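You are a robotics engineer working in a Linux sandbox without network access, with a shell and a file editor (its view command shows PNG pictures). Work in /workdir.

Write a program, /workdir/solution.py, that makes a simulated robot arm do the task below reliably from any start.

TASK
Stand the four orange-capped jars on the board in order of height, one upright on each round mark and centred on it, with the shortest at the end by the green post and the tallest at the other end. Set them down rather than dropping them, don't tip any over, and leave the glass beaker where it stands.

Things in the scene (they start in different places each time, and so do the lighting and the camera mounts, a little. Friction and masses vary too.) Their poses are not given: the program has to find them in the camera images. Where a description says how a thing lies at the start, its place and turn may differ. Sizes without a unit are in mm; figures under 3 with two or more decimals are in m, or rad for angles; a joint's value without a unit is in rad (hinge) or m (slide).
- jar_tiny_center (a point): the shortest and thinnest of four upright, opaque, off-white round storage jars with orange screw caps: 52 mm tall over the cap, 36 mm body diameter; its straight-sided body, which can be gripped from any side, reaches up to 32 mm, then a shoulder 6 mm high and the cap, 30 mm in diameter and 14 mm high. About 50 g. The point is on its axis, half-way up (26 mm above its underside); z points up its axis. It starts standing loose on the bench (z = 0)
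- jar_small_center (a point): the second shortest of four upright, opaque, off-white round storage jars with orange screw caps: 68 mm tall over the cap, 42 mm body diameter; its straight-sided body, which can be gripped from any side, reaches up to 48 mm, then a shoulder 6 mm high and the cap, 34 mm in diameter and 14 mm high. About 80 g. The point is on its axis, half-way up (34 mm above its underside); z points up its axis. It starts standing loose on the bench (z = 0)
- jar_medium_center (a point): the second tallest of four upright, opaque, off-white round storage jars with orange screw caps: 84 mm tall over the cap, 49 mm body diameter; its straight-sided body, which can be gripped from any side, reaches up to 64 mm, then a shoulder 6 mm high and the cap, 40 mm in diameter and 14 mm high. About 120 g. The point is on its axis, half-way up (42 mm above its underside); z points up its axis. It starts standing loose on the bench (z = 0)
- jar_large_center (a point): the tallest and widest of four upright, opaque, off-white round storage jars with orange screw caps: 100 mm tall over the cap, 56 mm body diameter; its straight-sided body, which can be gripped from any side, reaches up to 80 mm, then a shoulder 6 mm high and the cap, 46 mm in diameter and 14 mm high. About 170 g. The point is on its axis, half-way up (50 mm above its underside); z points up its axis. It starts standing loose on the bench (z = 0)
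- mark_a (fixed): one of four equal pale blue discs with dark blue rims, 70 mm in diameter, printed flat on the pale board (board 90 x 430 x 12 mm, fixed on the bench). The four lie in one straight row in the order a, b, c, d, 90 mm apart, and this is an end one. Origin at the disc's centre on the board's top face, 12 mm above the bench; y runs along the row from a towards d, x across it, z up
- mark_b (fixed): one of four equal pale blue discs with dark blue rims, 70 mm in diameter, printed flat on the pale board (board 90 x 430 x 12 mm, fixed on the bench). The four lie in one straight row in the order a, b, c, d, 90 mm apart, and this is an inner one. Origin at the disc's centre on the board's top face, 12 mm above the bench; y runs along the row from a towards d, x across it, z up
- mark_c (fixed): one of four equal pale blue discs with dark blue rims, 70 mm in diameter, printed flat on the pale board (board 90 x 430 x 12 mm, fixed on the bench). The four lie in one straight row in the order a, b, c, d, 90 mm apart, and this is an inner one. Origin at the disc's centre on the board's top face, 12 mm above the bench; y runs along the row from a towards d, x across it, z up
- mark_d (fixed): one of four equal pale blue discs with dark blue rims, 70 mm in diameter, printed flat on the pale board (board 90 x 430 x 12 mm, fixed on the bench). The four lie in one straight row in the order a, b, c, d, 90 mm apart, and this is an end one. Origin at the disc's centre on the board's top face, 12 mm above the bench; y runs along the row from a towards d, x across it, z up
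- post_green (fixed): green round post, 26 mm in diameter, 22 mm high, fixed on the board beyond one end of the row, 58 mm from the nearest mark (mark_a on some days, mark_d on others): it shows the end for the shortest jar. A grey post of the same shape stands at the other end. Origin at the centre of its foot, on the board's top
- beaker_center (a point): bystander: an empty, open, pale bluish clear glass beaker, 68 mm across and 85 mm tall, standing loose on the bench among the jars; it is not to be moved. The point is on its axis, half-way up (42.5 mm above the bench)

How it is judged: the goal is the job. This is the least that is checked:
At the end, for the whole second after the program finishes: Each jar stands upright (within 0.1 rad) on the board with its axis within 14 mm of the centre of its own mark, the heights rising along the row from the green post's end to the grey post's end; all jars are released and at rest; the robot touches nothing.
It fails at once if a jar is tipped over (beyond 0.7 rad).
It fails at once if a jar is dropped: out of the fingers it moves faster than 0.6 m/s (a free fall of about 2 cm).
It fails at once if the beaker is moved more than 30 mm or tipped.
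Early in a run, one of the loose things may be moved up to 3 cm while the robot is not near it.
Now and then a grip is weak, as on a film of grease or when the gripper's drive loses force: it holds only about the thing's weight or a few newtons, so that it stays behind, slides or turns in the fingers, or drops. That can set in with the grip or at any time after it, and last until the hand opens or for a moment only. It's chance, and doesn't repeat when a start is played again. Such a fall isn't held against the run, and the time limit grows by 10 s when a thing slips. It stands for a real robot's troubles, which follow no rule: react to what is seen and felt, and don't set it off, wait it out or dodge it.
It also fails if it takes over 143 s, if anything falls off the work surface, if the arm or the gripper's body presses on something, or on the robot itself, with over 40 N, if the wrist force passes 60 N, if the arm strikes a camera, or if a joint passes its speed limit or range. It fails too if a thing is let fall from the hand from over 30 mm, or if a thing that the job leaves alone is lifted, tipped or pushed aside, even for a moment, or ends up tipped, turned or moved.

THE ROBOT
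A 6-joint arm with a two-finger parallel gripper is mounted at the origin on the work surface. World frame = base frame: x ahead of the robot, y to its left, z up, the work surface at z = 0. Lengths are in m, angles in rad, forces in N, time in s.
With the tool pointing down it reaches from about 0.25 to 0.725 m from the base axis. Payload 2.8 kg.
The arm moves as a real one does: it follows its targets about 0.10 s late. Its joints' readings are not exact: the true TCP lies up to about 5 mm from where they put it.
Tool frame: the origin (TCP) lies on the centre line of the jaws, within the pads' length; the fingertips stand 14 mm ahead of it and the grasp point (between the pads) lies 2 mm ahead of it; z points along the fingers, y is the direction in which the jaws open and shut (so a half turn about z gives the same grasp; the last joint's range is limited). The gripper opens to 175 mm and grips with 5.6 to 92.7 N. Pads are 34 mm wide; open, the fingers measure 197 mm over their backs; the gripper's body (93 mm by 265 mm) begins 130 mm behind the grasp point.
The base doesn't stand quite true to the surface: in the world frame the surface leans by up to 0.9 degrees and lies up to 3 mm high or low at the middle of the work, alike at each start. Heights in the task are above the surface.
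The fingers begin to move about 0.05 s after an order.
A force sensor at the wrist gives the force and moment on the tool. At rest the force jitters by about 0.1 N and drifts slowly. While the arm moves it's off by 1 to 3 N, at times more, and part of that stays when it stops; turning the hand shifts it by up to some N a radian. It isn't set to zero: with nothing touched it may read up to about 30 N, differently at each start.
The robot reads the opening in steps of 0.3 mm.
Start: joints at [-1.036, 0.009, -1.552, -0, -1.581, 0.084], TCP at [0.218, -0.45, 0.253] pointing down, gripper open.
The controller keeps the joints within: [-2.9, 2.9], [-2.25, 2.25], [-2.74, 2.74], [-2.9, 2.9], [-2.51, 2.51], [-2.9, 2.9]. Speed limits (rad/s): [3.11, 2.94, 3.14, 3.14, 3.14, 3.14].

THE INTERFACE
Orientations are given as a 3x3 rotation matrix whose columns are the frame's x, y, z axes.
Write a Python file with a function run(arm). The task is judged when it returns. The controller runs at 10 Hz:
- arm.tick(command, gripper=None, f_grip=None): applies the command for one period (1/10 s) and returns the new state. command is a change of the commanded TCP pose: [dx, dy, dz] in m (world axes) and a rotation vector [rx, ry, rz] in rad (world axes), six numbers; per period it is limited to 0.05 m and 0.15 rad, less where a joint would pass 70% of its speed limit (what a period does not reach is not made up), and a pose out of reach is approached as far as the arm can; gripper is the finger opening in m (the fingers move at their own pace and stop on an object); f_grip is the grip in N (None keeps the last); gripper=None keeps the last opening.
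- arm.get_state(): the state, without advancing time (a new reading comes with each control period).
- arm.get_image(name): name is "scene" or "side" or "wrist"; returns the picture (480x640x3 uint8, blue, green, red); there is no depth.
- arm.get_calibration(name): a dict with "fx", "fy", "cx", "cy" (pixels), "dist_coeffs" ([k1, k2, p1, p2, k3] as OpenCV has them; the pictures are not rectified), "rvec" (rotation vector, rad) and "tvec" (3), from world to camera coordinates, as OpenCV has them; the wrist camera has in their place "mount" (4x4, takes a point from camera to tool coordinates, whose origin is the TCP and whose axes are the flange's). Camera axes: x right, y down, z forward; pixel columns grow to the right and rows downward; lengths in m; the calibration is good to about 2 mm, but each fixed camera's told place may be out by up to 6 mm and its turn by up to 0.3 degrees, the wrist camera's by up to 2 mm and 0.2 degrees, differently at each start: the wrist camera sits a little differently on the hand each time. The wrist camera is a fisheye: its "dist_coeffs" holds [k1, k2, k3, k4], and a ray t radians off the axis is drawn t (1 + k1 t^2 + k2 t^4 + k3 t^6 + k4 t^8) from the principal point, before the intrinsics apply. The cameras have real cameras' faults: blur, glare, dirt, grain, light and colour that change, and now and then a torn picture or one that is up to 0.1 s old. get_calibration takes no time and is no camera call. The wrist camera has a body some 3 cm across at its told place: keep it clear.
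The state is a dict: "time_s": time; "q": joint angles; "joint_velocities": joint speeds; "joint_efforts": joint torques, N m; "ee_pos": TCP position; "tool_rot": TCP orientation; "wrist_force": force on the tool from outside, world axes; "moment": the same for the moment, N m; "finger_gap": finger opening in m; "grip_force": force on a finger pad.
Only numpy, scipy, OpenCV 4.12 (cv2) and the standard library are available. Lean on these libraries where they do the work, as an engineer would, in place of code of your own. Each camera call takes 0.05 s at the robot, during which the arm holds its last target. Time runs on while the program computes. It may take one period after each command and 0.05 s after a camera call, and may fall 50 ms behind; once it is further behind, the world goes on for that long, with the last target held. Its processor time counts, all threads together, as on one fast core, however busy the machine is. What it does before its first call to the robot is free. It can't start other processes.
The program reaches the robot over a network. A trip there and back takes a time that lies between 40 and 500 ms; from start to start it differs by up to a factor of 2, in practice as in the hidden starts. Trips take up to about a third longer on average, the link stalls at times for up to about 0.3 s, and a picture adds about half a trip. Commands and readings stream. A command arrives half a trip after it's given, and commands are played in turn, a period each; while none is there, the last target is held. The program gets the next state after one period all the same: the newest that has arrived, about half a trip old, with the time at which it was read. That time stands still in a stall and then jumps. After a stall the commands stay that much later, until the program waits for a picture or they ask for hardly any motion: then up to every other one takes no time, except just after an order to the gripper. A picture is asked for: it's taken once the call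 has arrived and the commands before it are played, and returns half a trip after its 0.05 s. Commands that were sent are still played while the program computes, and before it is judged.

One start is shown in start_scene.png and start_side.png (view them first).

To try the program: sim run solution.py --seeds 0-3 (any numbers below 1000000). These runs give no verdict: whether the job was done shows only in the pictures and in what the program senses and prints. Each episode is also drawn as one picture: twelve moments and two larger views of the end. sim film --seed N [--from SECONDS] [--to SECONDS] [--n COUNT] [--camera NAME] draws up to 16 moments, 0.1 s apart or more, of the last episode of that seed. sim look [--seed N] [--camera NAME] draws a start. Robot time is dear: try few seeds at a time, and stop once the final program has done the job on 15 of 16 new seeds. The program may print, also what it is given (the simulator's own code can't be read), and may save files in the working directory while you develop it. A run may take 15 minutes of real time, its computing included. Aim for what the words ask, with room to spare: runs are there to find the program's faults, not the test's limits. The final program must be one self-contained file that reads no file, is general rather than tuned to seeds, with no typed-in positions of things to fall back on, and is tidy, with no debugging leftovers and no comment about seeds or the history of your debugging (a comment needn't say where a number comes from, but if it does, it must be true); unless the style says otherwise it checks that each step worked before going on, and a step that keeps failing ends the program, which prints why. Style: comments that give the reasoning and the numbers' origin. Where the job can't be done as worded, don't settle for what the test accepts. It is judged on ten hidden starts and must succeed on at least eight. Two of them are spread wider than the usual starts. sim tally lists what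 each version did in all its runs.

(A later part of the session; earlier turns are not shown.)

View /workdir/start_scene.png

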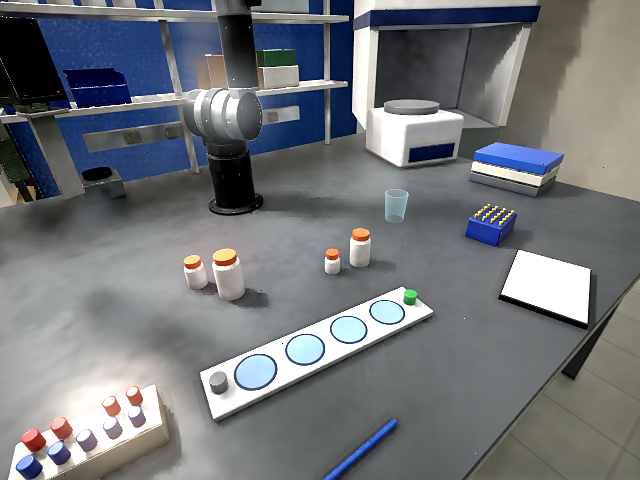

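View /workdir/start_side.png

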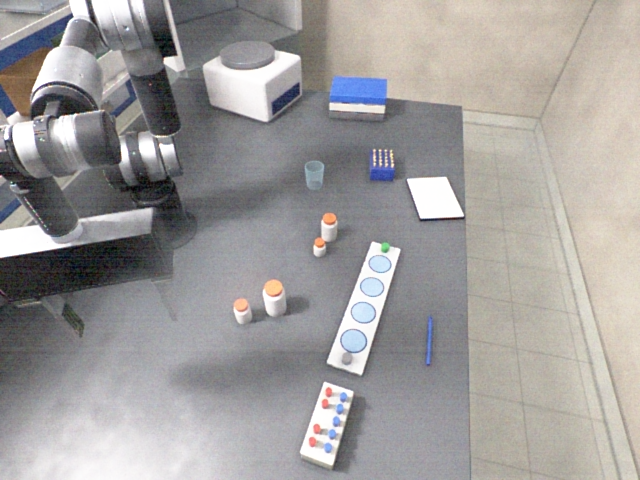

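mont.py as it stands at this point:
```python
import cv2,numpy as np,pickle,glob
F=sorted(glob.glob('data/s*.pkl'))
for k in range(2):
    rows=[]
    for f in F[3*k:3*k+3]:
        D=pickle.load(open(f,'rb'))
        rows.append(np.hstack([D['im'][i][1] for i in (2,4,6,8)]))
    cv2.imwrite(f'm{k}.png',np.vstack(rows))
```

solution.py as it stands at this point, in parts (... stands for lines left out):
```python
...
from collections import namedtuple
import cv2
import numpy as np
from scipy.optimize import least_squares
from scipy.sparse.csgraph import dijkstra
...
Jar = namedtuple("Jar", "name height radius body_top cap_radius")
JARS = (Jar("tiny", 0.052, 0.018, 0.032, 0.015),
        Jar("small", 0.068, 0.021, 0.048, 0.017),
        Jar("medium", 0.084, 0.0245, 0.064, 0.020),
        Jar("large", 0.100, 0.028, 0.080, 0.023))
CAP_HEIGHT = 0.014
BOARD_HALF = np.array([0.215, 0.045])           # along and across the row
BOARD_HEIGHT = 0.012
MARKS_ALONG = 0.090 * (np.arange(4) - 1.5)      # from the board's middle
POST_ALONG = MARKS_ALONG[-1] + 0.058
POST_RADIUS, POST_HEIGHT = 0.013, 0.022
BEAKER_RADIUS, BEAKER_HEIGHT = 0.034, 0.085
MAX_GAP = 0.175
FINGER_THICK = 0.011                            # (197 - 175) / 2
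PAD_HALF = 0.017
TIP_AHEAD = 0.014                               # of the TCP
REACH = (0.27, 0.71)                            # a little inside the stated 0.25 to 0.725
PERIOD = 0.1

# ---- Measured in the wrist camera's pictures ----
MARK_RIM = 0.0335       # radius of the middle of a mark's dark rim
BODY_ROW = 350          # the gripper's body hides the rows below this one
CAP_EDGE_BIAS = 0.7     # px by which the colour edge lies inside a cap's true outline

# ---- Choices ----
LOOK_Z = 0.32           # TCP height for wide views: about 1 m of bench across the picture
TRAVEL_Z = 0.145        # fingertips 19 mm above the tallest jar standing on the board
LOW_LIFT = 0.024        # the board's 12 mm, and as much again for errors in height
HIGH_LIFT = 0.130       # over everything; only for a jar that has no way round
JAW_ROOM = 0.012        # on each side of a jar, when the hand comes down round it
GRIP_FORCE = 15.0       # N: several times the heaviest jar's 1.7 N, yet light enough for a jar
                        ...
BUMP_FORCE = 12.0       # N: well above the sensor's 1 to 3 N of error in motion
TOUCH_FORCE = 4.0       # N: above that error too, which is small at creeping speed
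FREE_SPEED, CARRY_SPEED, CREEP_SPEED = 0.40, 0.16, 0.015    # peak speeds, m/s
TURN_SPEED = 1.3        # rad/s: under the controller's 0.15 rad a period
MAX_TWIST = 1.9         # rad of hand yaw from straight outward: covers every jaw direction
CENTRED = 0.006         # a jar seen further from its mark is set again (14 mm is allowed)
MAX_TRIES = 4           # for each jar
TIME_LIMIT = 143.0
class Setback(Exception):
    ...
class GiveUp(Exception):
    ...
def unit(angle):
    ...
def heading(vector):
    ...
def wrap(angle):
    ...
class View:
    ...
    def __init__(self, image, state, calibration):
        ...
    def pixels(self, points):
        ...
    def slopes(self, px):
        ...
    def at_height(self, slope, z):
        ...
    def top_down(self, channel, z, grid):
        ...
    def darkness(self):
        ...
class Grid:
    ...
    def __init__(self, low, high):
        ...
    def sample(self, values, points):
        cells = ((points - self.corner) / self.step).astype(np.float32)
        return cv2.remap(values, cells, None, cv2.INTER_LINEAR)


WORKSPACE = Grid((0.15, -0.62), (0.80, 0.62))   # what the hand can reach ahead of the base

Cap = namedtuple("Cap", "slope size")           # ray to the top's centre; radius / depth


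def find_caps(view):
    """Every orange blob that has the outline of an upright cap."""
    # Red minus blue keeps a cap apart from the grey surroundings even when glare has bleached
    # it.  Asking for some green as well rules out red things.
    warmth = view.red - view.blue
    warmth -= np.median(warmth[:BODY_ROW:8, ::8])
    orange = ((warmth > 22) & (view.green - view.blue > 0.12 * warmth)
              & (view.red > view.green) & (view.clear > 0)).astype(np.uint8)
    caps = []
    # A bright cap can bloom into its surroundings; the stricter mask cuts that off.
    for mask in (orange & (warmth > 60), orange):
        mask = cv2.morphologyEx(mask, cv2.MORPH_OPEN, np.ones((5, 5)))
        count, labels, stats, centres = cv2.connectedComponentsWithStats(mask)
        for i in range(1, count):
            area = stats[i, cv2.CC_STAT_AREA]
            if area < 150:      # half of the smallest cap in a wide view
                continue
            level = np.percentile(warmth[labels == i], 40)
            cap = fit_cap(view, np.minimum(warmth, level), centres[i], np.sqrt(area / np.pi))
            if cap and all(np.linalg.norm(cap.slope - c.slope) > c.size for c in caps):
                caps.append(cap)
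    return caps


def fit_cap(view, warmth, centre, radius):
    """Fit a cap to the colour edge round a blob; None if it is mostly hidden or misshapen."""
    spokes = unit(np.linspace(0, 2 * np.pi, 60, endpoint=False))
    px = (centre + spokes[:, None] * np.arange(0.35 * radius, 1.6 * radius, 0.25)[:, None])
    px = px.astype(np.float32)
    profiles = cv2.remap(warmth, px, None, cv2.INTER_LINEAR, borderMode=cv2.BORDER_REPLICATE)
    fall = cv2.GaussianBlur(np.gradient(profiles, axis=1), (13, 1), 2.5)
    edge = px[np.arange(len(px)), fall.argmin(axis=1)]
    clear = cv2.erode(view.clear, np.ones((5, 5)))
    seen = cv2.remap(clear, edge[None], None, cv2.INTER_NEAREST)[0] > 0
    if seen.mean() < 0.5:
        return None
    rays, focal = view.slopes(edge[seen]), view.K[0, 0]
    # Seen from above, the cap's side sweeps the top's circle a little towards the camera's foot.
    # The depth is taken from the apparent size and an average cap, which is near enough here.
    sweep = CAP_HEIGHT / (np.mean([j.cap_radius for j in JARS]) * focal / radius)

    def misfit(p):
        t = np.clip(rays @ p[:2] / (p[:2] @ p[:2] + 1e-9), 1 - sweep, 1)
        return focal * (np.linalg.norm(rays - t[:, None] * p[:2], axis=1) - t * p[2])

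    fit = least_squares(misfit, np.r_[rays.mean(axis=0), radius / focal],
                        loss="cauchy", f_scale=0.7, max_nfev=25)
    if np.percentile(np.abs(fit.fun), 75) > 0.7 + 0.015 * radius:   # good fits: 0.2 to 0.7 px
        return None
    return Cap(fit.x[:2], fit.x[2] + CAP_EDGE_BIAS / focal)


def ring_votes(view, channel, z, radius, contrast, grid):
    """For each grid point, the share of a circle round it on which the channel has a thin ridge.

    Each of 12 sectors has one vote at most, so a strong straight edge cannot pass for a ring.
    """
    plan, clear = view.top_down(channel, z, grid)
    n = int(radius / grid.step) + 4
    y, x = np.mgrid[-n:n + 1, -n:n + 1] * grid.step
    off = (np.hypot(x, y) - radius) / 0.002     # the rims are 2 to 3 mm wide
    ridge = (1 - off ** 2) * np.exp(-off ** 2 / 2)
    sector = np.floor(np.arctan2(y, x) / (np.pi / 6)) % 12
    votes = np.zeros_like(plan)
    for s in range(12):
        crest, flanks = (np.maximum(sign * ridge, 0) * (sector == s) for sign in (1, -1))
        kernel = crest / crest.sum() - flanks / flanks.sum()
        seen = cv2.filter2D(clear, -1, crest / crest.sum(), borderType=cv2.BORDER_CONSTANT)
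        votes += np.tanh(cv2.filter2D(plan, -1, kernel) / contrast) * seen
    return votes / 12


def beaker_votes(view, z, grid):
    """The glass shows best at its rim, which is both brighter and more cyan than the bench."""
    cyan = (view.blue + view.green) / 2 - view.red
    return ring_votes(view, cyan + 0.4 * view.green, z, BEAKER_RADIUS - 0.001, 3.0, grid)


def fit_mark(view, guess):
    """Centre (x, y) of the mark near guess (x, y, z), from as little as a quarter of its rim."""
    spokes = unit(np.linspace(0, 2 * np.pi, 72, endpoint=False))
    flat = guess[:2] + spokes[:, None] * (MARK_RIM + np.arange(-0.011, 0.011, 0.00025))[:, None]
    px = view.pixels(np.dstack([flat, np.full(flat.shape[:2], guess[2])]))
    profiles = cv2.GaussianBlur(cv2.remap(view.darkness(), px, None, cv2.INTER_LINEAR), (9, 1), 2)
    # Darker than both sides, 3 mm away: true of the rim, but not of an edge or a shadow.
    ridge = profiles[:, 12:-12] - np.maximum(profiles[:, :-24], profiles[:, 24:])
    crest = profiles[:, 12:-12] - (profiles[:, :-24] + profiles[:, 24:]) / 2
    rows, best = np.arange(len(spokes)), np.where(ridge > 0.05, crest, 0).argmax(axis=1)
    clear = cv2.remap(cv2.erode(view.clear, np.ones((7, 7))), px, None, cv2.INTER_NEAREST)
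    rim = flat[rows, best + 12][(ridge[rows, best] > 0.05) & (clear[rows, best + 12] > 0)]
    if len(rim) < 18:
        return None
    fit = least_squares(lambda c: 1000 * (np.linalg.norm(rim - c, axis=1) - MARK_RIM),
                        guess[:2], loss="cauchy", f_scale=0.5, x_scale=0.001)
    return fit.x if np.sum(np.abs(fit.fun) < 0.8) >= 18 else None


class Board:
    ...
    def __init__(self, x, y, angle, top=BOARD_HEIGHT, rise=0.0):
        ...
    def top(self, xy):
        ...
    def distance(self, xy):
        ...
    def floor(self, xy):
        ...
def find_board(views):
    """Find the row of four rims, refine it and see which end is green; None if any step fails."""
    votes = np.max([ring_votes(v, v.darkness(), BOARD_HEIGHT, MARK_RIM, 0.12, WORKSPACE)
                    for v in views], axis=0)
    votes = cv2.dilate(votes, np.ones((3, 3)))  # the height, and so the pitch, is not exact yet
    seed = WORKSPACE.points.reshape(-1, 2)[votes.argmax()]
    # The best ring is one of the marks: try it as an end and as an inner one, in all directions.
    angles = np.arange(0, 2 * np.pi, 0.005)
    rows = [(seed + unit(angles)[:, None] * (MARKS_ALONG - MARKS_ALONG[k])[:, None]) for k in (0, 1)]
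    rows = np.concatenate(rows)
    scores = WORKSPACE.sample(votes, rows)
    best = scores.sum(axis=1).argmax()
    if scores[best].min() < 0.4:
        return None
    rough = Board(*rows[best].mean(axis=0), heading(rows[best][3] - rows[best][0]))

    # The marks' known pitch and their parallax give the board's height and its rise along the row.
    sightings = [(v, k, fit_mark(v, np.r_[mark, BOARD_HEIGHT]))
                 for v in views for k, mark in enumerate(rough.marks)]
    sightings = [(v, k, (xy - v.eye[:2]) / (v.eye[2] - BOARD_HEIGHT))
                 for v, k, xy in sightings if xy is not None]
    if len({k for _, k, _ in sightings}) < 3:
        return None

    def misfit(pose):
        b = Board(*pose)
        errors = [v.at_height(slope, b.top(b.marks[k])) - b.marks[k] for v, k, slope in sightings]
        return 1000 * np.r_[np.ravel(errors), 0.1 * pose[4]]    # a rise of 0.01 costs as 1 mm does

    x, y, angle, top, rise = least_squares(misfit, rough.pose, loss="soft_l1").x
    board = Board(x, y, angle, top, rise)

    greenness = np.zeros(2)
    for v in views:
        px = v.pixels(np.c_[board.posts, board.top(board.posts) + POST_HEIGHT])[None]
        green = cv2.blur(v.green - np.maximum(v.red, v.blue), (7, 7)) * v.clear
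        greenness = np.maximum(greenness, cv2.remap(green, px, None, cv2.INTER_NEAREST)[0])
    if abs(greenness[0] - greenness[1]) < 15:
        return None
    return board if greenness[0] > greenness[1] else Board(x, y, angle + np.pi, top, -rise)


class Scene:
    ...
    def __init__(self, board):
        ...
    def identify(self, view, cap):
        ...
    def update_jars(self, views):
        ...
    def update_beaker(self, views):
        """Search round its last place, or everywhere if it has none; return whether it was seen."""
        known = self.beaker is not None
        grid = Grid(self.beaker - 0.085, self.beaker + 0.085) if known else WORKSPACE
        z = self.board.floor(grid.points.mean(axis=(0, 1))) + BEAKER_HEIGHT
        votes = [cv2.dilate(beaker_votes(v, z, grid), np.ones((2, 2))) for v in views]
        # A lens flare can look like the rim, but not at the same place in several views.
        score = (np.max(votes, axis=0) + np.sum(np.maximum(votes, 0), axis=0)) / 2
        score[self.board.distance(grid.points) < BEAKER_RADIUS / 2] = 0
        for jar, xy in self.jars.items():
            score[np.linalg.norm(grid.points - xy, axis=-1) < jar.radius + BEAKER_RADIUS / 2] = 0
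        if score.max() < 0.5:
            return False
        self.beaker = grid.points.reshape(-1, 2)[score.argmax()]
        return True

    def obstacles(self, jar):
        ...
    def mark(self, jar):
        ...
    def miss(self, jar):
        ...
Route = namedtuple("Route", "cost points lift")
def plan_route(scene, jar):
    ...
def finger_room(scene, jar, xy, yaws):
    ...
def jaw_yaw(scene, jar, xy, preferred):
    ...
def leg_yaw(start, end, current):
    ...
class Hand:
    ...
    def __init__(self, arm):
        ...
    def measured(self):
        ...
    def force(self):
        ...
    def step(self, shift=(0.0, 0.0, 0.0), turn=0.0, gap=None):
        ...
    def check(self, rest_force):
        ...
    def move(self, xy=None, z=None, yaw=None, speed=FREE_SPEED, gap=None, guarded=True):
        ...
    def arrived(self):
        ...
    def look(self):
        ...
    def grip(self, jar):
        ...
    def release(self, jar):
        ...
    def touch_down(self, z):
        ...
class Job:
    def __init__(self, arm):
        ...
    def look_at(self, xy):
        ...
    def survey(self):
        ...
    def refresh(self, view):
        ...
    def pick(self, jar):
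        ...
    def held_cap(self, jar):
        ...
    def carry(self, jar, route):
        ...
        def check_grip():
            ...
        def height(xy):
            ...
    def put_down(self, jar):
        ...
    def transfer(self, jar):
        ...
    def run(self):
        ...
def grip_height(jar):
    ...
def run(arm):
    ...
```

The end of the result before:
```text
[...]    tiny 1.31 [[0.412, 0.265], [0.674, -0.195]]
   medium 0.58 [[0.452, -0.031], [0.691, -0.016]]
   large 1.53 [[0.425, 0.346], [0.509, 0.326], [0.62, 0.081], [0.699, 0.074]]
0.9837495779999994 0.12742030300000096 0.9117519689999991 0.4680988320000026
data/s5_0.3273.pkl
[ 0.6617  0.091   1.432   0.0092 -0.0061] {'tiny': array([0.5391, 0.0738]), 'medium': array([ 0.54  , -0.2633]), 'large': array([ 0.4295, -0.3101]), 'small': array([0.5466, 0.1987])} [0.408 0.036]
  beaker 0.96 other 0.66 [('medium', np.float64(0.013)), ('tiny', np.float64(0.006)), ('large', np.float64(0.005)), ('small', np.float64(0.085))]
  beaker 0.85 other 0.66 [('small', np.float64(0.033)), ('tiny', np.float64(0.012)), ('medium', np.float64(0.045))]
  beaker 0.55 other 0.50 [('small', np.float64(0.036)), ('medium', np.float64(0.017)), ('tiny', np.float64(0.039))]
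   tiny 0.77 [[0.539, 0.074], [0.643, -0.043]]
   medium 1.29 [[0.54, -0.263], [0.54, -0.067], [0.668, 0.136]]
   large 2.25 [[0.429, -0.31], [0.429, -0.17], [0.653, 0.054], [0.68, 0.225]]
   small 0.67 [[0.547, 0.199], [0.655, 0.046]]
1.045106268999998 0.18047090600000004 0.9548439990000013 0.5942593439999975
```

```bash
cd /workdir; cat > t5.py <<'E'
from solution import *
import pickle,glob,time
rows=[]
for f in sorted(glob.glob('data/s*.pkl')):
    D=pickle.load(open(f,'rb'))
    V=[View(D['im'][i][1],D['im'][i][2],D['cal']['wrist']) for i in (4,6,8)]
    b=find_board(V); s=Scene(b); s.update_jars(V); s.update_beaker(V); out=f+' '
    for v in V:
        sc=beaker_votes(v,.083,WORKSPACE); d=np.linalg.norm(WORKSPACE.points-s.beaker,axis=-1)
        o=sc*((d>.02)&(b.distance(WORKSPACE.points)>.017))
        out+=' | %.2f  %.2f %s'%(sc[d<.008].max(),o.max(),np.round(WORKSPACE.points.reshape(-1,2)[o.argmax()],2))
    print(out,s.beaker)
E
python3 t5.py
python3 - <<'E'
s=open('solution.py').read()
a=s.index('def ring_votes'); b=s.index('def fit_mark')
s=s[:a]+'''def ring_votes(view, channel, z, radius, contrast, grid, colour=None):
    """For each grid point, the share of a circle round it on which the channel has a thin ridge.

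    Each of 12 sectors has one vote at most, so a strong straight edge cannot pass for a ring.
    'colour' (0 to 1 for each pixel) weights the votes by whether the ridge is the right colour.
    """
    plan, clear = view.top_down(channel, z, grid)
    weight = clear.astype(np.float32)
    if colour is not None:
        weight *= view.top_down(colour, z, grid)[0]
    n = int(radius / grid.step) + 4
    y, x = np.mgrid[-n:n + 1, -n:n + 1] * grid.step
    off = (np.hypot(x, y) - radius) / 0.002     # the rims are 2 to 3 mm wide
    ridge = (1 - off ** 2) * np.exp(-off ** 2 / 2)
    sector = np.floor(np.arctan2(y, x) / (np.pi / 6)) % 12
    votes = np.zeros_like(plan)
    for s in range(12):
        crest, flanks = (np.maximum(sign * ridge, 0) * (sector == s) for sign in (1, -1))
        crest, flanks = crest / crest.sum(), flanks / flanks.sum()
        votes += (np.tanh(cv2.filter2D(plan, -1, crest - flanks) / contrast)
                  * cv2.filter2D(weight, -1, crest, borderType=cv2.BORDER_CONSTANT))
    return votes / 12


def beaker_votes(view, z, grid):
    """The glass shows best at its rim, which is both brighter and more teal than the bench."""
    teal = view.green - view.red
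    teal -= np.median(teal[:BODY_ROW:8, ::8])
    blueness = view.blue - view.green
    blueness -= np.median(blueness[:BODY_ROW:8, ::8])
    colour = np.clip((teal - np.maximum(blueness - 6, 0)) / 6, 0, 1)    # not for deep blue things
    return ring_votes(view, teal + 0.4 * view.green, z, BEAKER_RADIUS - 0.001, 2.5, grid, colour)


'''+s[b:]
open('solution.py','w').write(s)
E
python3 t5.py
```

```text
data/s0_0.3006.pkl  | 0.59  0.65 [ 0.62 -0.5 ] | 0.89  0.78 [0.62 0.46] | 0.49  0.30 [ 0.63 -0.36] [0.43  0.138]
data/s1_0.3064.pkl  | 0.00  0.61 [ 0.62 -0.49] | 0.83  0.68 [0.62 0.44] | 0.56  0.56 [0.43 0.06] [0.46 0.33]
data/s2_0.3113.pkl  | 0.00  0.68 [ 0.62 -0.41] | 0.97  0.61 [0.62 0.42] | 0.50  0.49 [ 0.52 -0.07] [0.45  0.296]
data/s3_0.3307.pkl  | 0.81  0.75 [ 0.63 -0.42] | 0.89  0.69 [0.62 0.42] | 0.50  0.46 [0.43 0.15] [ 0.47 -0.18]
data/s4_0.3248.pkl  | 0.81  0.60 [ 0.61 -0.5 ] | 0.51  0.79 [0.63 0.42] | 0.75  0.39 [ 0.54 -0.15] [ 0.458 -0.252]
data/s5_0.3273.pkl  | 0.99  0.63 [ 0.62 -0.42] | 0.94  0.64 [0.62 0.42] | 0.56  0.53 [ 0.43 -0.32] [0.408 0.036]
data/s0_0.3006.pkl  | 0.46  0.14 [0.38 0.1 ] | 0.89  0.21 [ 0.51 -0.23] | 0.47  0.16 [0.41 0.08] [0.43  0.138]
data/s1_0.3064.pkl  | 0.00  0.20 [ 0.61 -0.13] | 0.80  0.23 [ 0.27 -0.27] | 0.51  0.24 [0.47 0.27] [0.46 0.33]
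Traceback (most recent call last):
  File "/workdir/t5.py", line 7, in <module>
    b=find_board(V); s=Scene(b); s.update_jars(V); s.update_beaker(V); out=f+' '
                                 ~~~~~~~~~~~~~^^^
  File "/workdir/solution.py", line 348, in update_jars
    jar, xy, error = self.identify(view, cap)
                     ~~~~~~~~~~~~~^^^^^^^^^^^
  File "/workdir/solution.py", line 338, in identify
    z = self.board.floor(view.at_height(cap.slope, jar.height)) + jar.height
        ^^^^^^^^^^^^^^^^
AttributeError: 'NoneType' object has no attribute 'floor'
```

```bash
cd /workdir; python3 - <<'E'
s=open('solution.py').read()
s=s.replace("    if scores[best].min() < 0.4:\n","    if np.sum(scores[best] > 0.4) < 3:      # a row that is off by one fails at the posts below\n")
s=s.replace("score.max() < 0.5:","score.max() < 0.4:       # the beaker scores 0.5 to 1, other things about 0.2")
open('solution.py','w').write(s)
E
python3 t5.py
cat > rec.txt <<'E'

import pickle, os
_run = run
class Rec:
    def __init__(s, arm): s.a=arm; s.im=[]; s.log=[]
    def get_calibration(s,n): return s.a.get_calibration(n)
    def get_state(s): return s.a.get_state()
    def tick(s,c,g=None,f=None):
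        st=s.a.tick(c,g,f); s.log.append((c,g,st)); return st
    def get_image(s,n):
        im=s.a.get_image(n); s.im.append((n,im,s.a.get_state())); return im
def run(arm):
    r=Rec(arm)
    try: _run(r)
    finally:
        name='data/r%.5f.pkl'%abs(arm.get_calibration('scene')['tvec'][0]); print(name)
        pickle.dump({'cal':{'wrist':arm.get_calibration('wrist')},'im':r.im,'log':r.log},open(name,'wb'))
E
cat > go.sh <<'E'
cat solution.py rec.txt > dev.py; sim run dev.py --seeds $1
E
sh go.sh 1-2
```

```text
data/s0_0.3006.pkl  | 0.46  0.14 [0.38 0.1 ] | 0.89  0.21 [ 0.51 -0.23] | 0.47  0.16 [0.41 0.08] [0.43  0.138]
data/s1_0.3064.pkl  | 0.00  0.20 [ 0.61 -0.13] | 0.80  0.23 [ 0.27 -0.27] | 0.51  0.24 [0.47 0.27] [0.46 0.33]
data/s2_0.3113.pkl  | 0.00  0.30 [0.46 0.23] | 0.95  0.31 [0.45 0.26] | 0.54  0.31 [0.46 0.25] [0.45  0.296]
data/s3_0.3307.pkl  | 0.77  0.21 [ 0.62 -0.39] | 0.87  0.26 [ 0.48 -0.14] | 0.47  0.23 [ 0.48 -0.16] [ 0.47  -0.182]
data/s4_0.3248.pkl  | 0.73  0.18 [ 0.46 -0.3 ] | 0.52  0.27 [ 0.45 -0.2 ] | 0.70  0.26 [ 0.48 -0.22] [ 0.458 -0.252]
data/s5_0.3273.pkl  | 0.98  0.32 [0.42 0.02] | 0.95  0.30 [0.42 0.06] | 0.56  0.27 [0.43 0.04] [0.408 0.036]
seed 1: ran (60.0 s, 2.44 s of it while the program computed)
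  peaks (forces smoothed over 0.04 s; joint_speed as a share of its limit): {'wrist_N': 21.97, 'joint_speed': 0.42}
  printed:
    board [5.7870e-01 1.1790e-01 4.7936e+00 8.0000e-03 1.9000e-03] {'tiny': [0.5, 0.377], 'large': [0.408, -0.399], 'small': [0.476, 0.087], 'medium': [0.421, 0.142]} [ 0.47  -0.182]
    11.9 small gap 41.5 route 0.65 [[0.476, 0.086], [0.575, 0.163]] lift 0.024 beaker [ 0.467 -0.181]
       t 12.9 sunk 0.1 seat -1.2 -1.2 0.4 gf 15.0
       t 14.8 sunk 3.3 seat -0.9 -1.2 0.3 gf 15.0
       mark corr [-1.2  1.2]
       touch True -0.1 at [0.574 0.163]
    23.9 medium gap 48.8 route 0.65 [[0.421, 0.142], [0.507, 0.067], [0.582, 0.073]] lift 0.024 beaker [ 0.47  -0.182]
       t 25.3 sunk -0.3 seat 0.4 0.3 0.5 gf 15.0
    medium jar: it is no longer in the fingers
    35.2 medium gap 48.6 route 0.45 [[0.511, 0.066], [0.582, 0.073]] lift 0.024 beaker [ 0.469 -0.183]
    medium jar: it is no longer in the fingers
    44.6 medium gap 48.6 route 0.45 [[0.51, 0.066], [0.582, 0.073]] lift 0.024 beaker [ 0.468 -0.182]
    medium jar: it is no longer in the fingers
    54.0 medium gap 48.6 route 0.43 [[0.51, 0.066], [0.582, 0.073]] lift 0.024 beaker [ 0.469 -0.181]
    medium jar: it is no longer in the fingers
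    Stopped: the medium jar is not on its mark after 4 tries
    data/r0.33075.pkl
seed 2: ran (106.78 s, 3.38 s of it while the program computed)
  peaks (forces smoothed over 0.04 s; joint_speed as a share of its limit): {'wrist_N': 24.8, 'joint_speed': 0.53}
  printed:
    board [ 0.6415 -0.1366  1.0555  0.01   -0.0107] {'tiny': [0.572, 0.027], 'small': [0.417, 0.24], 'medium': [0.436, -0.21], 'large': [0.376, -0.283]} [0.43 0.14]
    11.9 medium gap 48.3 route 0.68 [[0.445, -0.182], [0.585, -0.098], [0.664, -0.097]] lift 0.024 beaker [0.43 0.14]
    medium jar: it is no longer in the fingers
    19.6 medium gap 48.8 route 0.68 [[0.444, -0.183], [0.584, -0.099], [0.664, -0.097]] lift 0.024 beaker [0.43 0.14]
       t 20.7 sunk 0.1 seat 0.9 0.9 -1.4 gf 15.0
    medium jar: it is no longer in the fingers
    31.4 medium gap 48.8 route 0.42 [[0.567, -0.076], [0.664, -0.097]] lift 0.024 beaker [0.43 0.14]
       t 32.4 sunk -0.1 seat -0.6 -0.6 -1.4 gf 15.0
       t 34.3 sunk 1.3 seat -0.1 -0.6 -1.1 gf 15.0
       mark corr [-0.9  4.4]
       touch True 0.9 at [ 0.664 -0.093]
    44.4 tiny gap 35.2 route 0.99 [[0.572, 0.028], [0.515, -0.22], [0.575, -0.254]] lift 0.024 beaker [0.43 0.14]
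       t 45.4 sunk 0.5 seat 0.4 0.5 -1.3 gf 15.0
       t 48.6 sunk 0.2 seat 0.5 0.5 -1.2 gf 15.0
       t 51.8 sunk -0.4 seat 0.6 0.5 -1.6 gf 15.0
       mark corr [2.1 1.4]
       touch True -1.1 at [ 0.575 -0.252]
    61.8 small gap 41.5 route 1.19 [[0.417, 0.242], [0.529, 0.244], [0.557, -0.14], [0.619, -0.176]] lift 0.024 beaker [0.429 0.137]
       t 62.8 sunk 0.2 seat 1.0 1.0 -1.3 gf 15.0
       t 64.6 sunk 0.2 seat 1.1 1.0 -1.4 gf 15.0
    small jar: it is no longer in the fingers
    78.7 small gap 41.7 route 0.49 [[0.551, -0.152], [0.619, -0.176]] lift 0.024 beaker [0.43  0.138]
       t 79.7 sunk 0.5 seat 1.2 1.2 -1.3 gf 15.0
       t 81.3 sunk 0.4 seat 1.3 1.2 -1.4 gf 15.0
       mark corr [1.7 1.1]
       touch True 0.5 at [ 0.619 -0.175]
    90.8 large gap 55.7 route 1.50 [[0.376, -0.282], [0.628, 0.026], [0.708, -0.019]] lift 0.024 beaker [0.43  0.138]
       t 91.9 sunk 0.2 seat 0.9 1.0 -1.4 gf 15.0
       t 96.4 sunk 0.3 seat 1.0 1.0 -1.4 gf 15.0
       t 100.3 sunk 2.4 seat 1.3 1.0 -1.5 gf 15.0
       mark corr [0.5 1.3]
       touch True 3.1 at [ 0.707 -0.018]
    105.35 {'tiny': np.float64(0.6), 'large': np.float64(1.8), 'small': np.float64(2.8), 'medium': np.float64(0.6)} [0.43  0.138]
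    data/r0.30059.pkl
seed 1 drawn, picture: /workdir/pics/film_9_1.png
seed 2 drawn, picture: /workdir/pics/film_9_2.png
2 run
```

```bash
cd /workdir; cat > sheet.py <<'E'
import sys,pickle,cv2,numpy as np
from solution import *
T=[]
for a in sys.argv[1:]:
    f,t0,t1=a.split(':'); D=pickle.load(open(f'data/r{f}.pkl','rb'))
    for n,im,s in D['im']:
        if float(t0)<=s['time_s']<=float(t1):
            im=im[:380].copy(); cv2.putText(im,f"{f} {s['time_s']:.1f} gap {s['finger_gap']*1e3:.1f}",(5,20),0,.6,(0,255,255),2); T.append(im)
T=T[:12]
while len(T)%3: T.append(T[0]*0)
cv2.imwrite('m.png',np.vstack([np.hstack(T[i:i+3]) for i in range(0,len(T),3)]))
E
python3 sheet.py 0.33075:14:15 0.33075:24:27.7 0.30059:11.9:12.3 0.30059:19.5:23.9 0.30059:64:69.3 0.30059:100:101
```

View /workdir/m.png

View /workdir/pics/film_9_2.png

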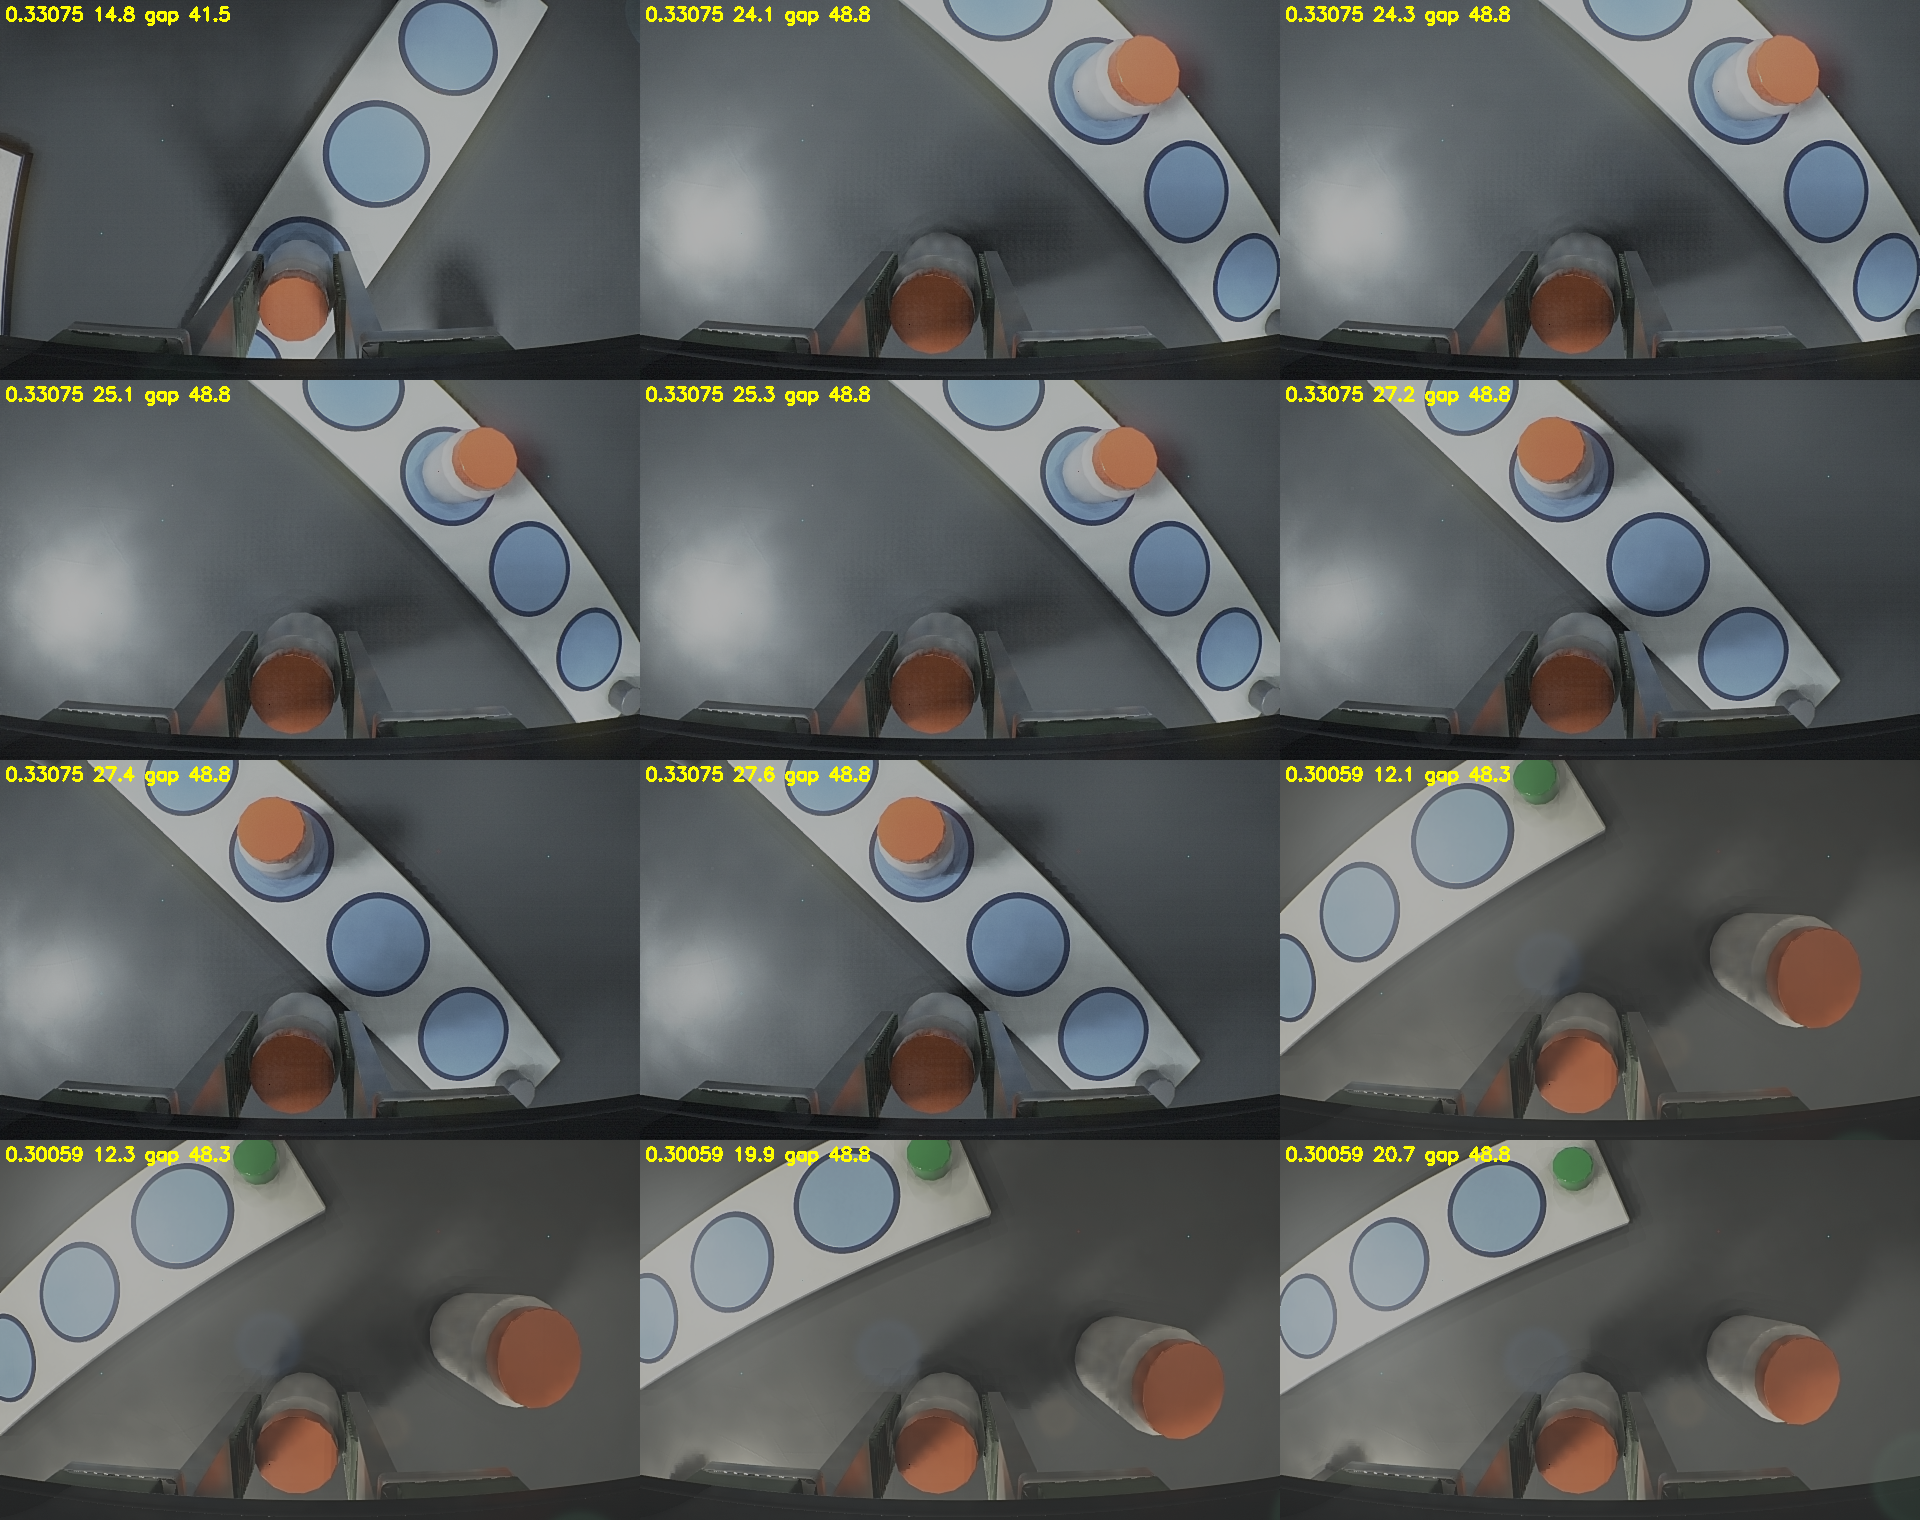

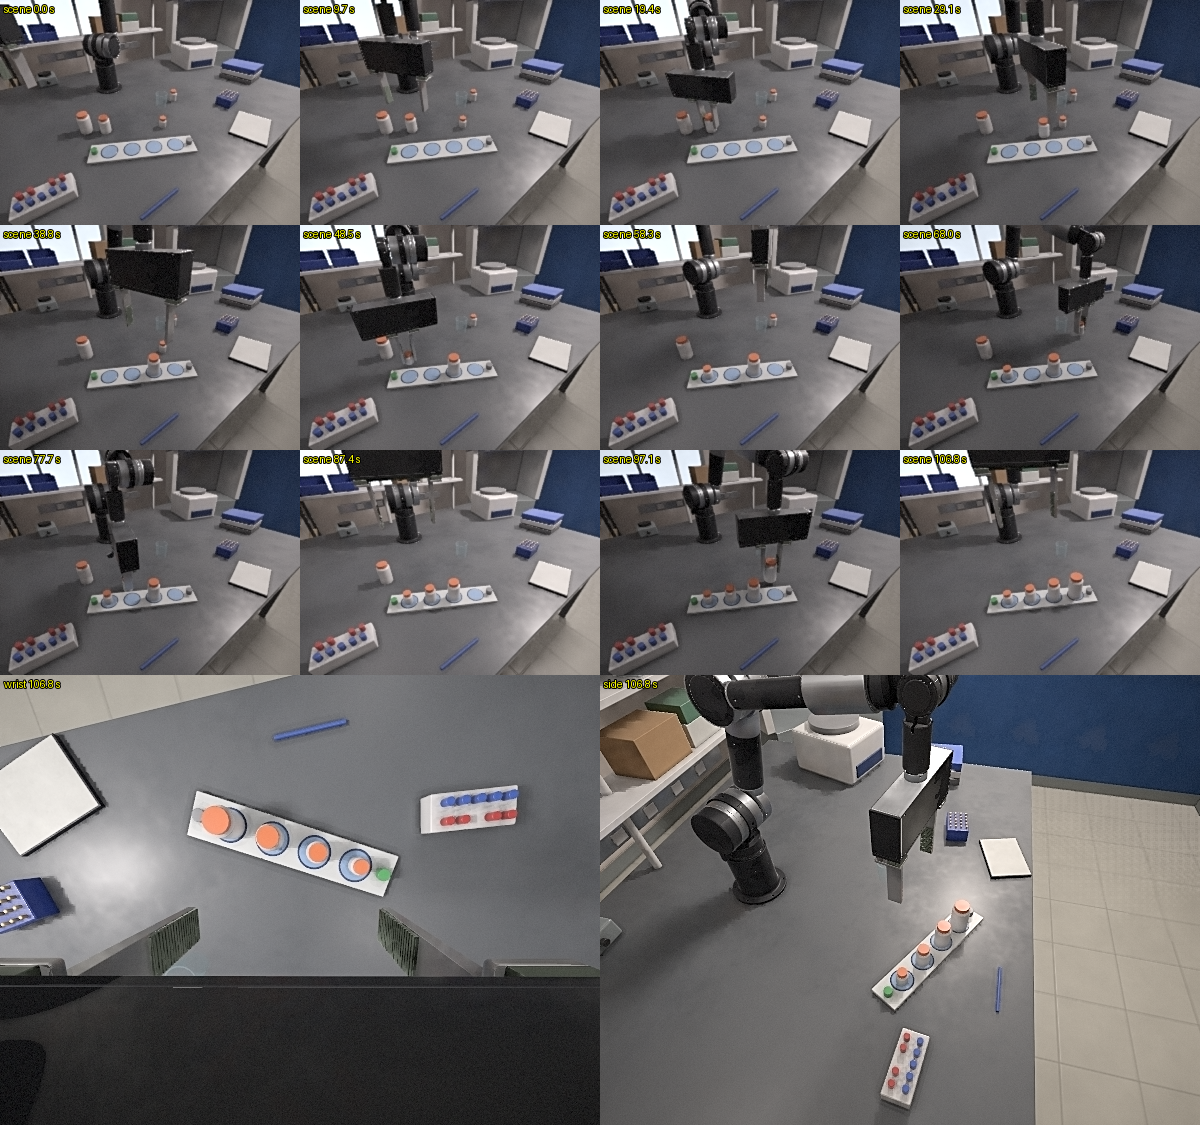

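```bash
cd /workdir; python3 - <<'E'
s=open('solution.py').read()
a=s.index('def find_caps'); b=s.index('def ring_votes')
s=s[:a]+'''def find_caps(view):
    """Every orange blob that has the outline of an upright cap."""
    # Red minus blue sets a cap apart from the grey surroundings even when glare has bleached it.
    # Divided by the brightness it also holds in the hand's shadow, but is then misled by bloom on
    # dark things; so both are tried.  Asking for some green as well rules out red things.
    warmth = view.red - view.blue * np.median(view.red[SAMPLE] / (view.blue[SAMPLE] + 1))
    purity = warmth / (view.red + view.blue + 20)
    orange = (view.green - view.blue > 0.1 * warmth) & (view.red > view.green) & (view.clear > 0)
    fits = []
    for channel, threshold in ((purity, 0.2), (warmth, 22), (warmth, 60)):
        mask = (orange & (channel > threshold)).astype(np.uint8)
        mask = cv2.morphologyEx(mask, cv2.MORPH_OPEN, np.ones((5, 5)))
        count, labels, stats, centres = cv2.connectedComponentsWithStats(mask)
        for i in range(1, count):
            area = stats[i, cv2.CC_STAT_AREA]
            if area > 150:      # half of the smallest cap in a wide view
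                # Clipping flattens the shading inside the cap and leaves only its outline.
                flat = np.minimum(channel, np.percentile(channel[labels == i], 30))
                fits.append(fit_cap(view, flat, centres[i], np.sqrt(area / np.pi)))
    caps = []
    for cap in sorted(filter(None, fits), key=lambda c: c.misfit):
        if all(np.linalg.norm(cap.slope - c.slope) > c.size for c in caps):
            caps.append(cap)
    return caps


def fit_cap(view, channel, centre, radius):
    """Fit a cap to the colour edge round a blob; None if it is mostly hidden or misshapen."""
    spokes = unit(np.linspace(0, 2 * np.pi, 60, endpoint=False))
    px = centre + spokes[:, None] * np.arange(0.35 * radius, 1.5 * radius, 0.25)[:, None]
    px = px.astype(np.float32)
    profiles = cv2.remap(channel, px, None, cv2.INTER_LINEAR, borderMode=cv2.BORDER_REPLICATE)
    fall = cv2.GaussianBlur(np.gradient(profiles, axis=1), (13, 1), 2.5)
    edge = px[np.arange(len(px)), fall.argmin(axis=1)]
    seen = cv2.remap(view.clear, edge[None], None, cv2.INTER_NEAREST)[0] > 0
    if seen.mean() < 0.5:
        return None
    rays, focal = view.slopes(edge[seen]), view.K[0, 0]
    # Seen from above, the cap's side sweeps the top's circle a little towards the camera's foot.
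    # The depth is taken from the apparent size and an average cap, which is near enough here.
    sweep = CAP_HEIGHT / (np.mean([j.cap_radius for j in JARS]) * focal / radius)

    def errors(p):
        t = np.clip(rays @ p[:2] / (p[:2] @ p[:2] + 1e-9), 1 - sweep, 1)
        return focal * (np.linalg.norm(rays - t[:, None] * p[:2], axis=1) - t * p[2])

    fit = least_squares(errors, np.r_[rays.mean(axis=0), radius / focal],
                        loss="cauchy", f_scale=0.7, max_nfev=25)
    # Good fits leave 0.2 to 0.7 px in a wide view, and more close up, where the cap's facets show.
    misfit = np.percentile(np.abs(fit.fun), 75)
    if misfit > 0.6 + 0.03 * radius:
        return None
    return Cap(fit.x[:2], fit.x[2] + CAP_EDGE_BIAS / focal, misfit)


'''+s[b:]
s=s.replace('Cap = namedtuple("Cap", "slope size")           # ray to the top\'s centre; radius / depth','Cap = namedtuple("Cap", "slope size misfit")    # ray to the top\'s centre; radius / depth; px')
s=s.replace("[:BODY_ROW:8, ::8]","[SAMPLE]")
s=s.replace("CAP_EDGE_BIAS = 0.7 ","SAMPLE = np.s_[:BODY_ROW:8, ::8]    # pixels that are mostly bench, to take its colour from\nCAP_EDGE_BIAS = 0.7 ")
open('solution.py','w').write(s)
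E
cat > t6.py <<'E'
from solution import *
import pickle,glob,time,sys
E=[]
for f in (sys.argv[1:] or sorted(glob.glob('data/r*.pkl'))):
    D=pickle.load(open(f,'rb')); print(f)
    V=[View(im,s,D['cal']['wrist']) for n,im,s in D['im']]
    sc=Scene(find_board(V[:3]))
    for v,(n,im,s) in zip(V,D['im']):
        t=time.time();C=find_caps(v);t=time.time()-t
        if s['finger_gap']<.06:
            jar=min(JARS,key=lambda j:abs(2*j.radius-s['finger_gap'])); z=v.tcp[2]-grip_height(jar)+jar.height
            o=[(np.round((v.at_height(c.slope,z)-v.tcp[:2])@s['tool_rot'][:2,:2]*1e3,1).tolist(),round(1e3*(jar.cap_radius/c.size-(v.eye[2]-z)),1),round(c.misfit,2)) for c in C if np.linalg.norm(v.at_height(c.slope,z)-v.tcp[:2])<.02]
            print('  held %.1f'%s['time_s'],jar.name,*(o[0] if o else ['NONE']))
        else:
            o=[]
            for c in C:
                j,xy,e=sc.identify(v,c); e=np.log(c.size*(v.eye[2]-j.height-sc.board.floor(xy))/j.cap_radius)
                o.append('%s %.3f(%.1f,%.1f)'%(j.name[0],e,c.misfit,np.linalg.norm(c.slope)))
            print('%.1f z%.2f %.2fs'%(s['time_s'],v.tcp[2],t),*o)
E
python3 t6.py
```

```text
data/r0.30059.pkl
1.6 z0.32 0.03s m -0.017(0.4,0.2) l -0.017(0.4,0.2)
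3.1 z0.32 0.02s t -0.002(0.2,0.1)
4.8 z0.32 0.03s s 0.022(0.2,0.1) t 0.051(0.2,0.5)
8.2 z0.32 0.03s t 0.004(0.2,0.4) m 0.020(0.4,0.3)
9.7 z0.15 0.03s m -0.009(0.6,0.3) l -0.028(0.9,0.4)
  held 12.1 medium NONE
  held 12.3 medium NONE
  held 12.4 medium NONE
15.6 z0.32 0.03s t 0.000(0.2,0.4) m 0.021(0.3,0.3)
17.2 z0.15 0.03s m -0.012(0.6,0.3) l -0.036(0.8,0.4)
  held 19.9 medium [0.7, 1.4] 6.1 0.78
  held 20.7 medium [0.7, 1.4] 6.0 0.65
  held 23.3 medium [-1.2, 1.4] 16.0 1.18
  held 23.5 medium [-1.2, 1.4] 15.8 1.18
  held 23.7 medium [-1.2, 1.4] 15.9 1.26
26.6 z0.32 0.03s t -0.005(0.2,0.4) m -0.003(0.4,0.2)
29.1 z0.15 0.02s m -0.038(1.1,0.3)
  held 31.6 medium [1.1, 1.6] 3.6 1.32
  held 32.4 medium [-0.5, 1.6] 19.4 1.42
  held 34.3 medium [1.8, 1.3] 8.6 1.41
40.4 z0.32 0.03s t -0.015(0.2,0.3) m -0.001(0.3,0.2)
41.9 z0.15 0.03s t -0.036(0.3,0.2) m -0.020(0.4,0.3)
  held 44.6 tiny [0.6, 1.3] 6.1 0.74
  held 45.4 tiny [0.4, 1.3] 6.8 0.63
  held 48.6 tiny [0.4, 1.2] 6.5 0.7
  held 51.8 tiny [0.5, 1.5] 7.8 0.52
57.0 z0.32 0.03s t 0.029(0.3,0.6) m -0.006(0.3,0.4)
59.5 z0.15 0.02s s 0.014(0.3,0.2)
  held 62.0 small [0.9, 1.3] 0.0 0.37
  held 62.8 small [0.7, 1.3] -3.7 0.38
  held 64.6 small [0.9, 1.4] 0.4 0.36
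  held 70.9 small [1.3, 1.3] 2.7 1.4
  held 71.1 small [1.3, 1.3] 2.8 1.25
  held 71.3 small [1.3, 1.3] 2.8 1.25
74.1 z0.32 0.08s s 0.028(0.2,0.4) t 0.023(0.3,0.6) m -0.012(0.3,0.4)
76.2 z0.15 0.07s s 0.004(0.2,0.2) t -0.046(0.4,0.5) m -0.030(1.0,0.3)
  held 78.9 small [1.1, 1.4] 3.1 0.36
  held 79.7 small [1.1, 1.3] 3.1 0.36
  held 81.3 small [1.2, 1.5] 2.3 0.53
86.8 z0.32 0.04s s 0.027(0.2,0.1) t 0.004(0.2,0.2) m -0.021(0.5,0.3)
88.7 z0.15 0.05s t 0.000(0.4,0.5) l -0.030(0.8,0.3) s 0.040(0.9,0.8)
  held 91.0 large [1.0, 1.4] 7.9 0.76
  held 91.9 large [0.9, 1.5] 8.1 0.76
  held 96.4 large [0.8, 1.5] 6.8 0.46
  held 100.3 large [1.4, 1.6] 9.7 0.42
105.3 z0.32 0.15s t -0.004(0.2,0.3) m 0.004(0.3,0.1) s 0.044(0.3,0.1) l -0.024(0.5,0.3)
data/r0.33075.pkl
1.6 z0.32 0.02s l -0.010(0.5,0.3)
3.2 z0.32 0.08s m 0.033(0.3,0.5) s 0.031(0.4,0.4) s -0.049(0.7,0.8)
4.9 z0.32 0.05s t -0.031(0.2,0.2) s 0.074(0.3,0.4) m 0.021(0.3,0.3)
7.6 z0.32 0.06s s 0.005(0.3,0.2) m 0.022(0.3,0.3) t 0.043(0.4,0.5)
9.6 z0.15 0.04s s 0.039(0.4,0.2) m 0.027(0.4,0.5)
  held 12.1 small [-1.2, -0.3] 17.1 1.22
  held 12.9 small [-1.2, -0.3] 17.0 1.19
  held 14.8 small [-0.4, -0.3] 15.6 1.28
19.9 z0.32 0.04s m 0.025(0.4,0.3) s 0.029(0.4,0.2) t 0.058(0.5,0.5)
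21.6 z0.15 0.04s s -0.009(0.6,0.3) m -0.017(0.6,0.3)
  held 24.1 medium [0.0, -0.5] 14.2 1.06
  held 24.3 medium [0.0, -0.5] 14.0 1.38
  held 25.1 medium [0.0, -0.4] 13.7 1.14
  held 25.3 medium [0.0, -0.4] 13.7 1.19
  held 27.2 medium NONE
  held 27.4 medium NONE
  held 27.6 medium NONE
30.5 z0.32 0.06s m 0.023(0.2,0.1) s 0.028(0.3,0.2) t 0.060(0.5,0.6)
33.0 z0.15 0.05s m -0.008(0.6,0.3) s -0.017(0.7,0.2)
  held 35.4 medium [1.7, -0.2] 6.9 1.59
  held 35.6 medium [1.7, -0.2] 6.9 1.57
  held 35.8 medium [1.7, -0.2] 6.9 1.6
39.8 z0.32 0.04s m -0.008(0.3,0.1) s 0.030(0.3,0.2) s -0.067(0.5,0.6)
42.4 z0.15 0.03s m -0.007(0.6,0.3) s -0.016(0.8,0.2)
  held 44.8 medium [1.0, 0.2] 4.8 1.78
  held 45.0 medium [1.0, -0.2] 6.5 1.77
  held 45.2 medium [1.0, 0.2] 4.8 1.58
49.2 z0.32 0.04s m -0.008(0.3,0.2) s 0.030(0.4,0.2) t 0.078(0.5,0.6)
51.7 z0.15 0.03s m -0.007(0.6,0.3) s -0.017(0.7,0.2)
  held 54.2 medium [1.0, 0.2] 5.2 1.26
  held 54.4 medium [1.0, 0.2] 5.1 1.28
  held 54.6 medium [1.0, 0.2] 5.2 0.96
58.5 z0.32 0.04s m -0.008(0.3,0.2) s 0.030(0.4,0.2) t 0.078(0.6,0.6)
```

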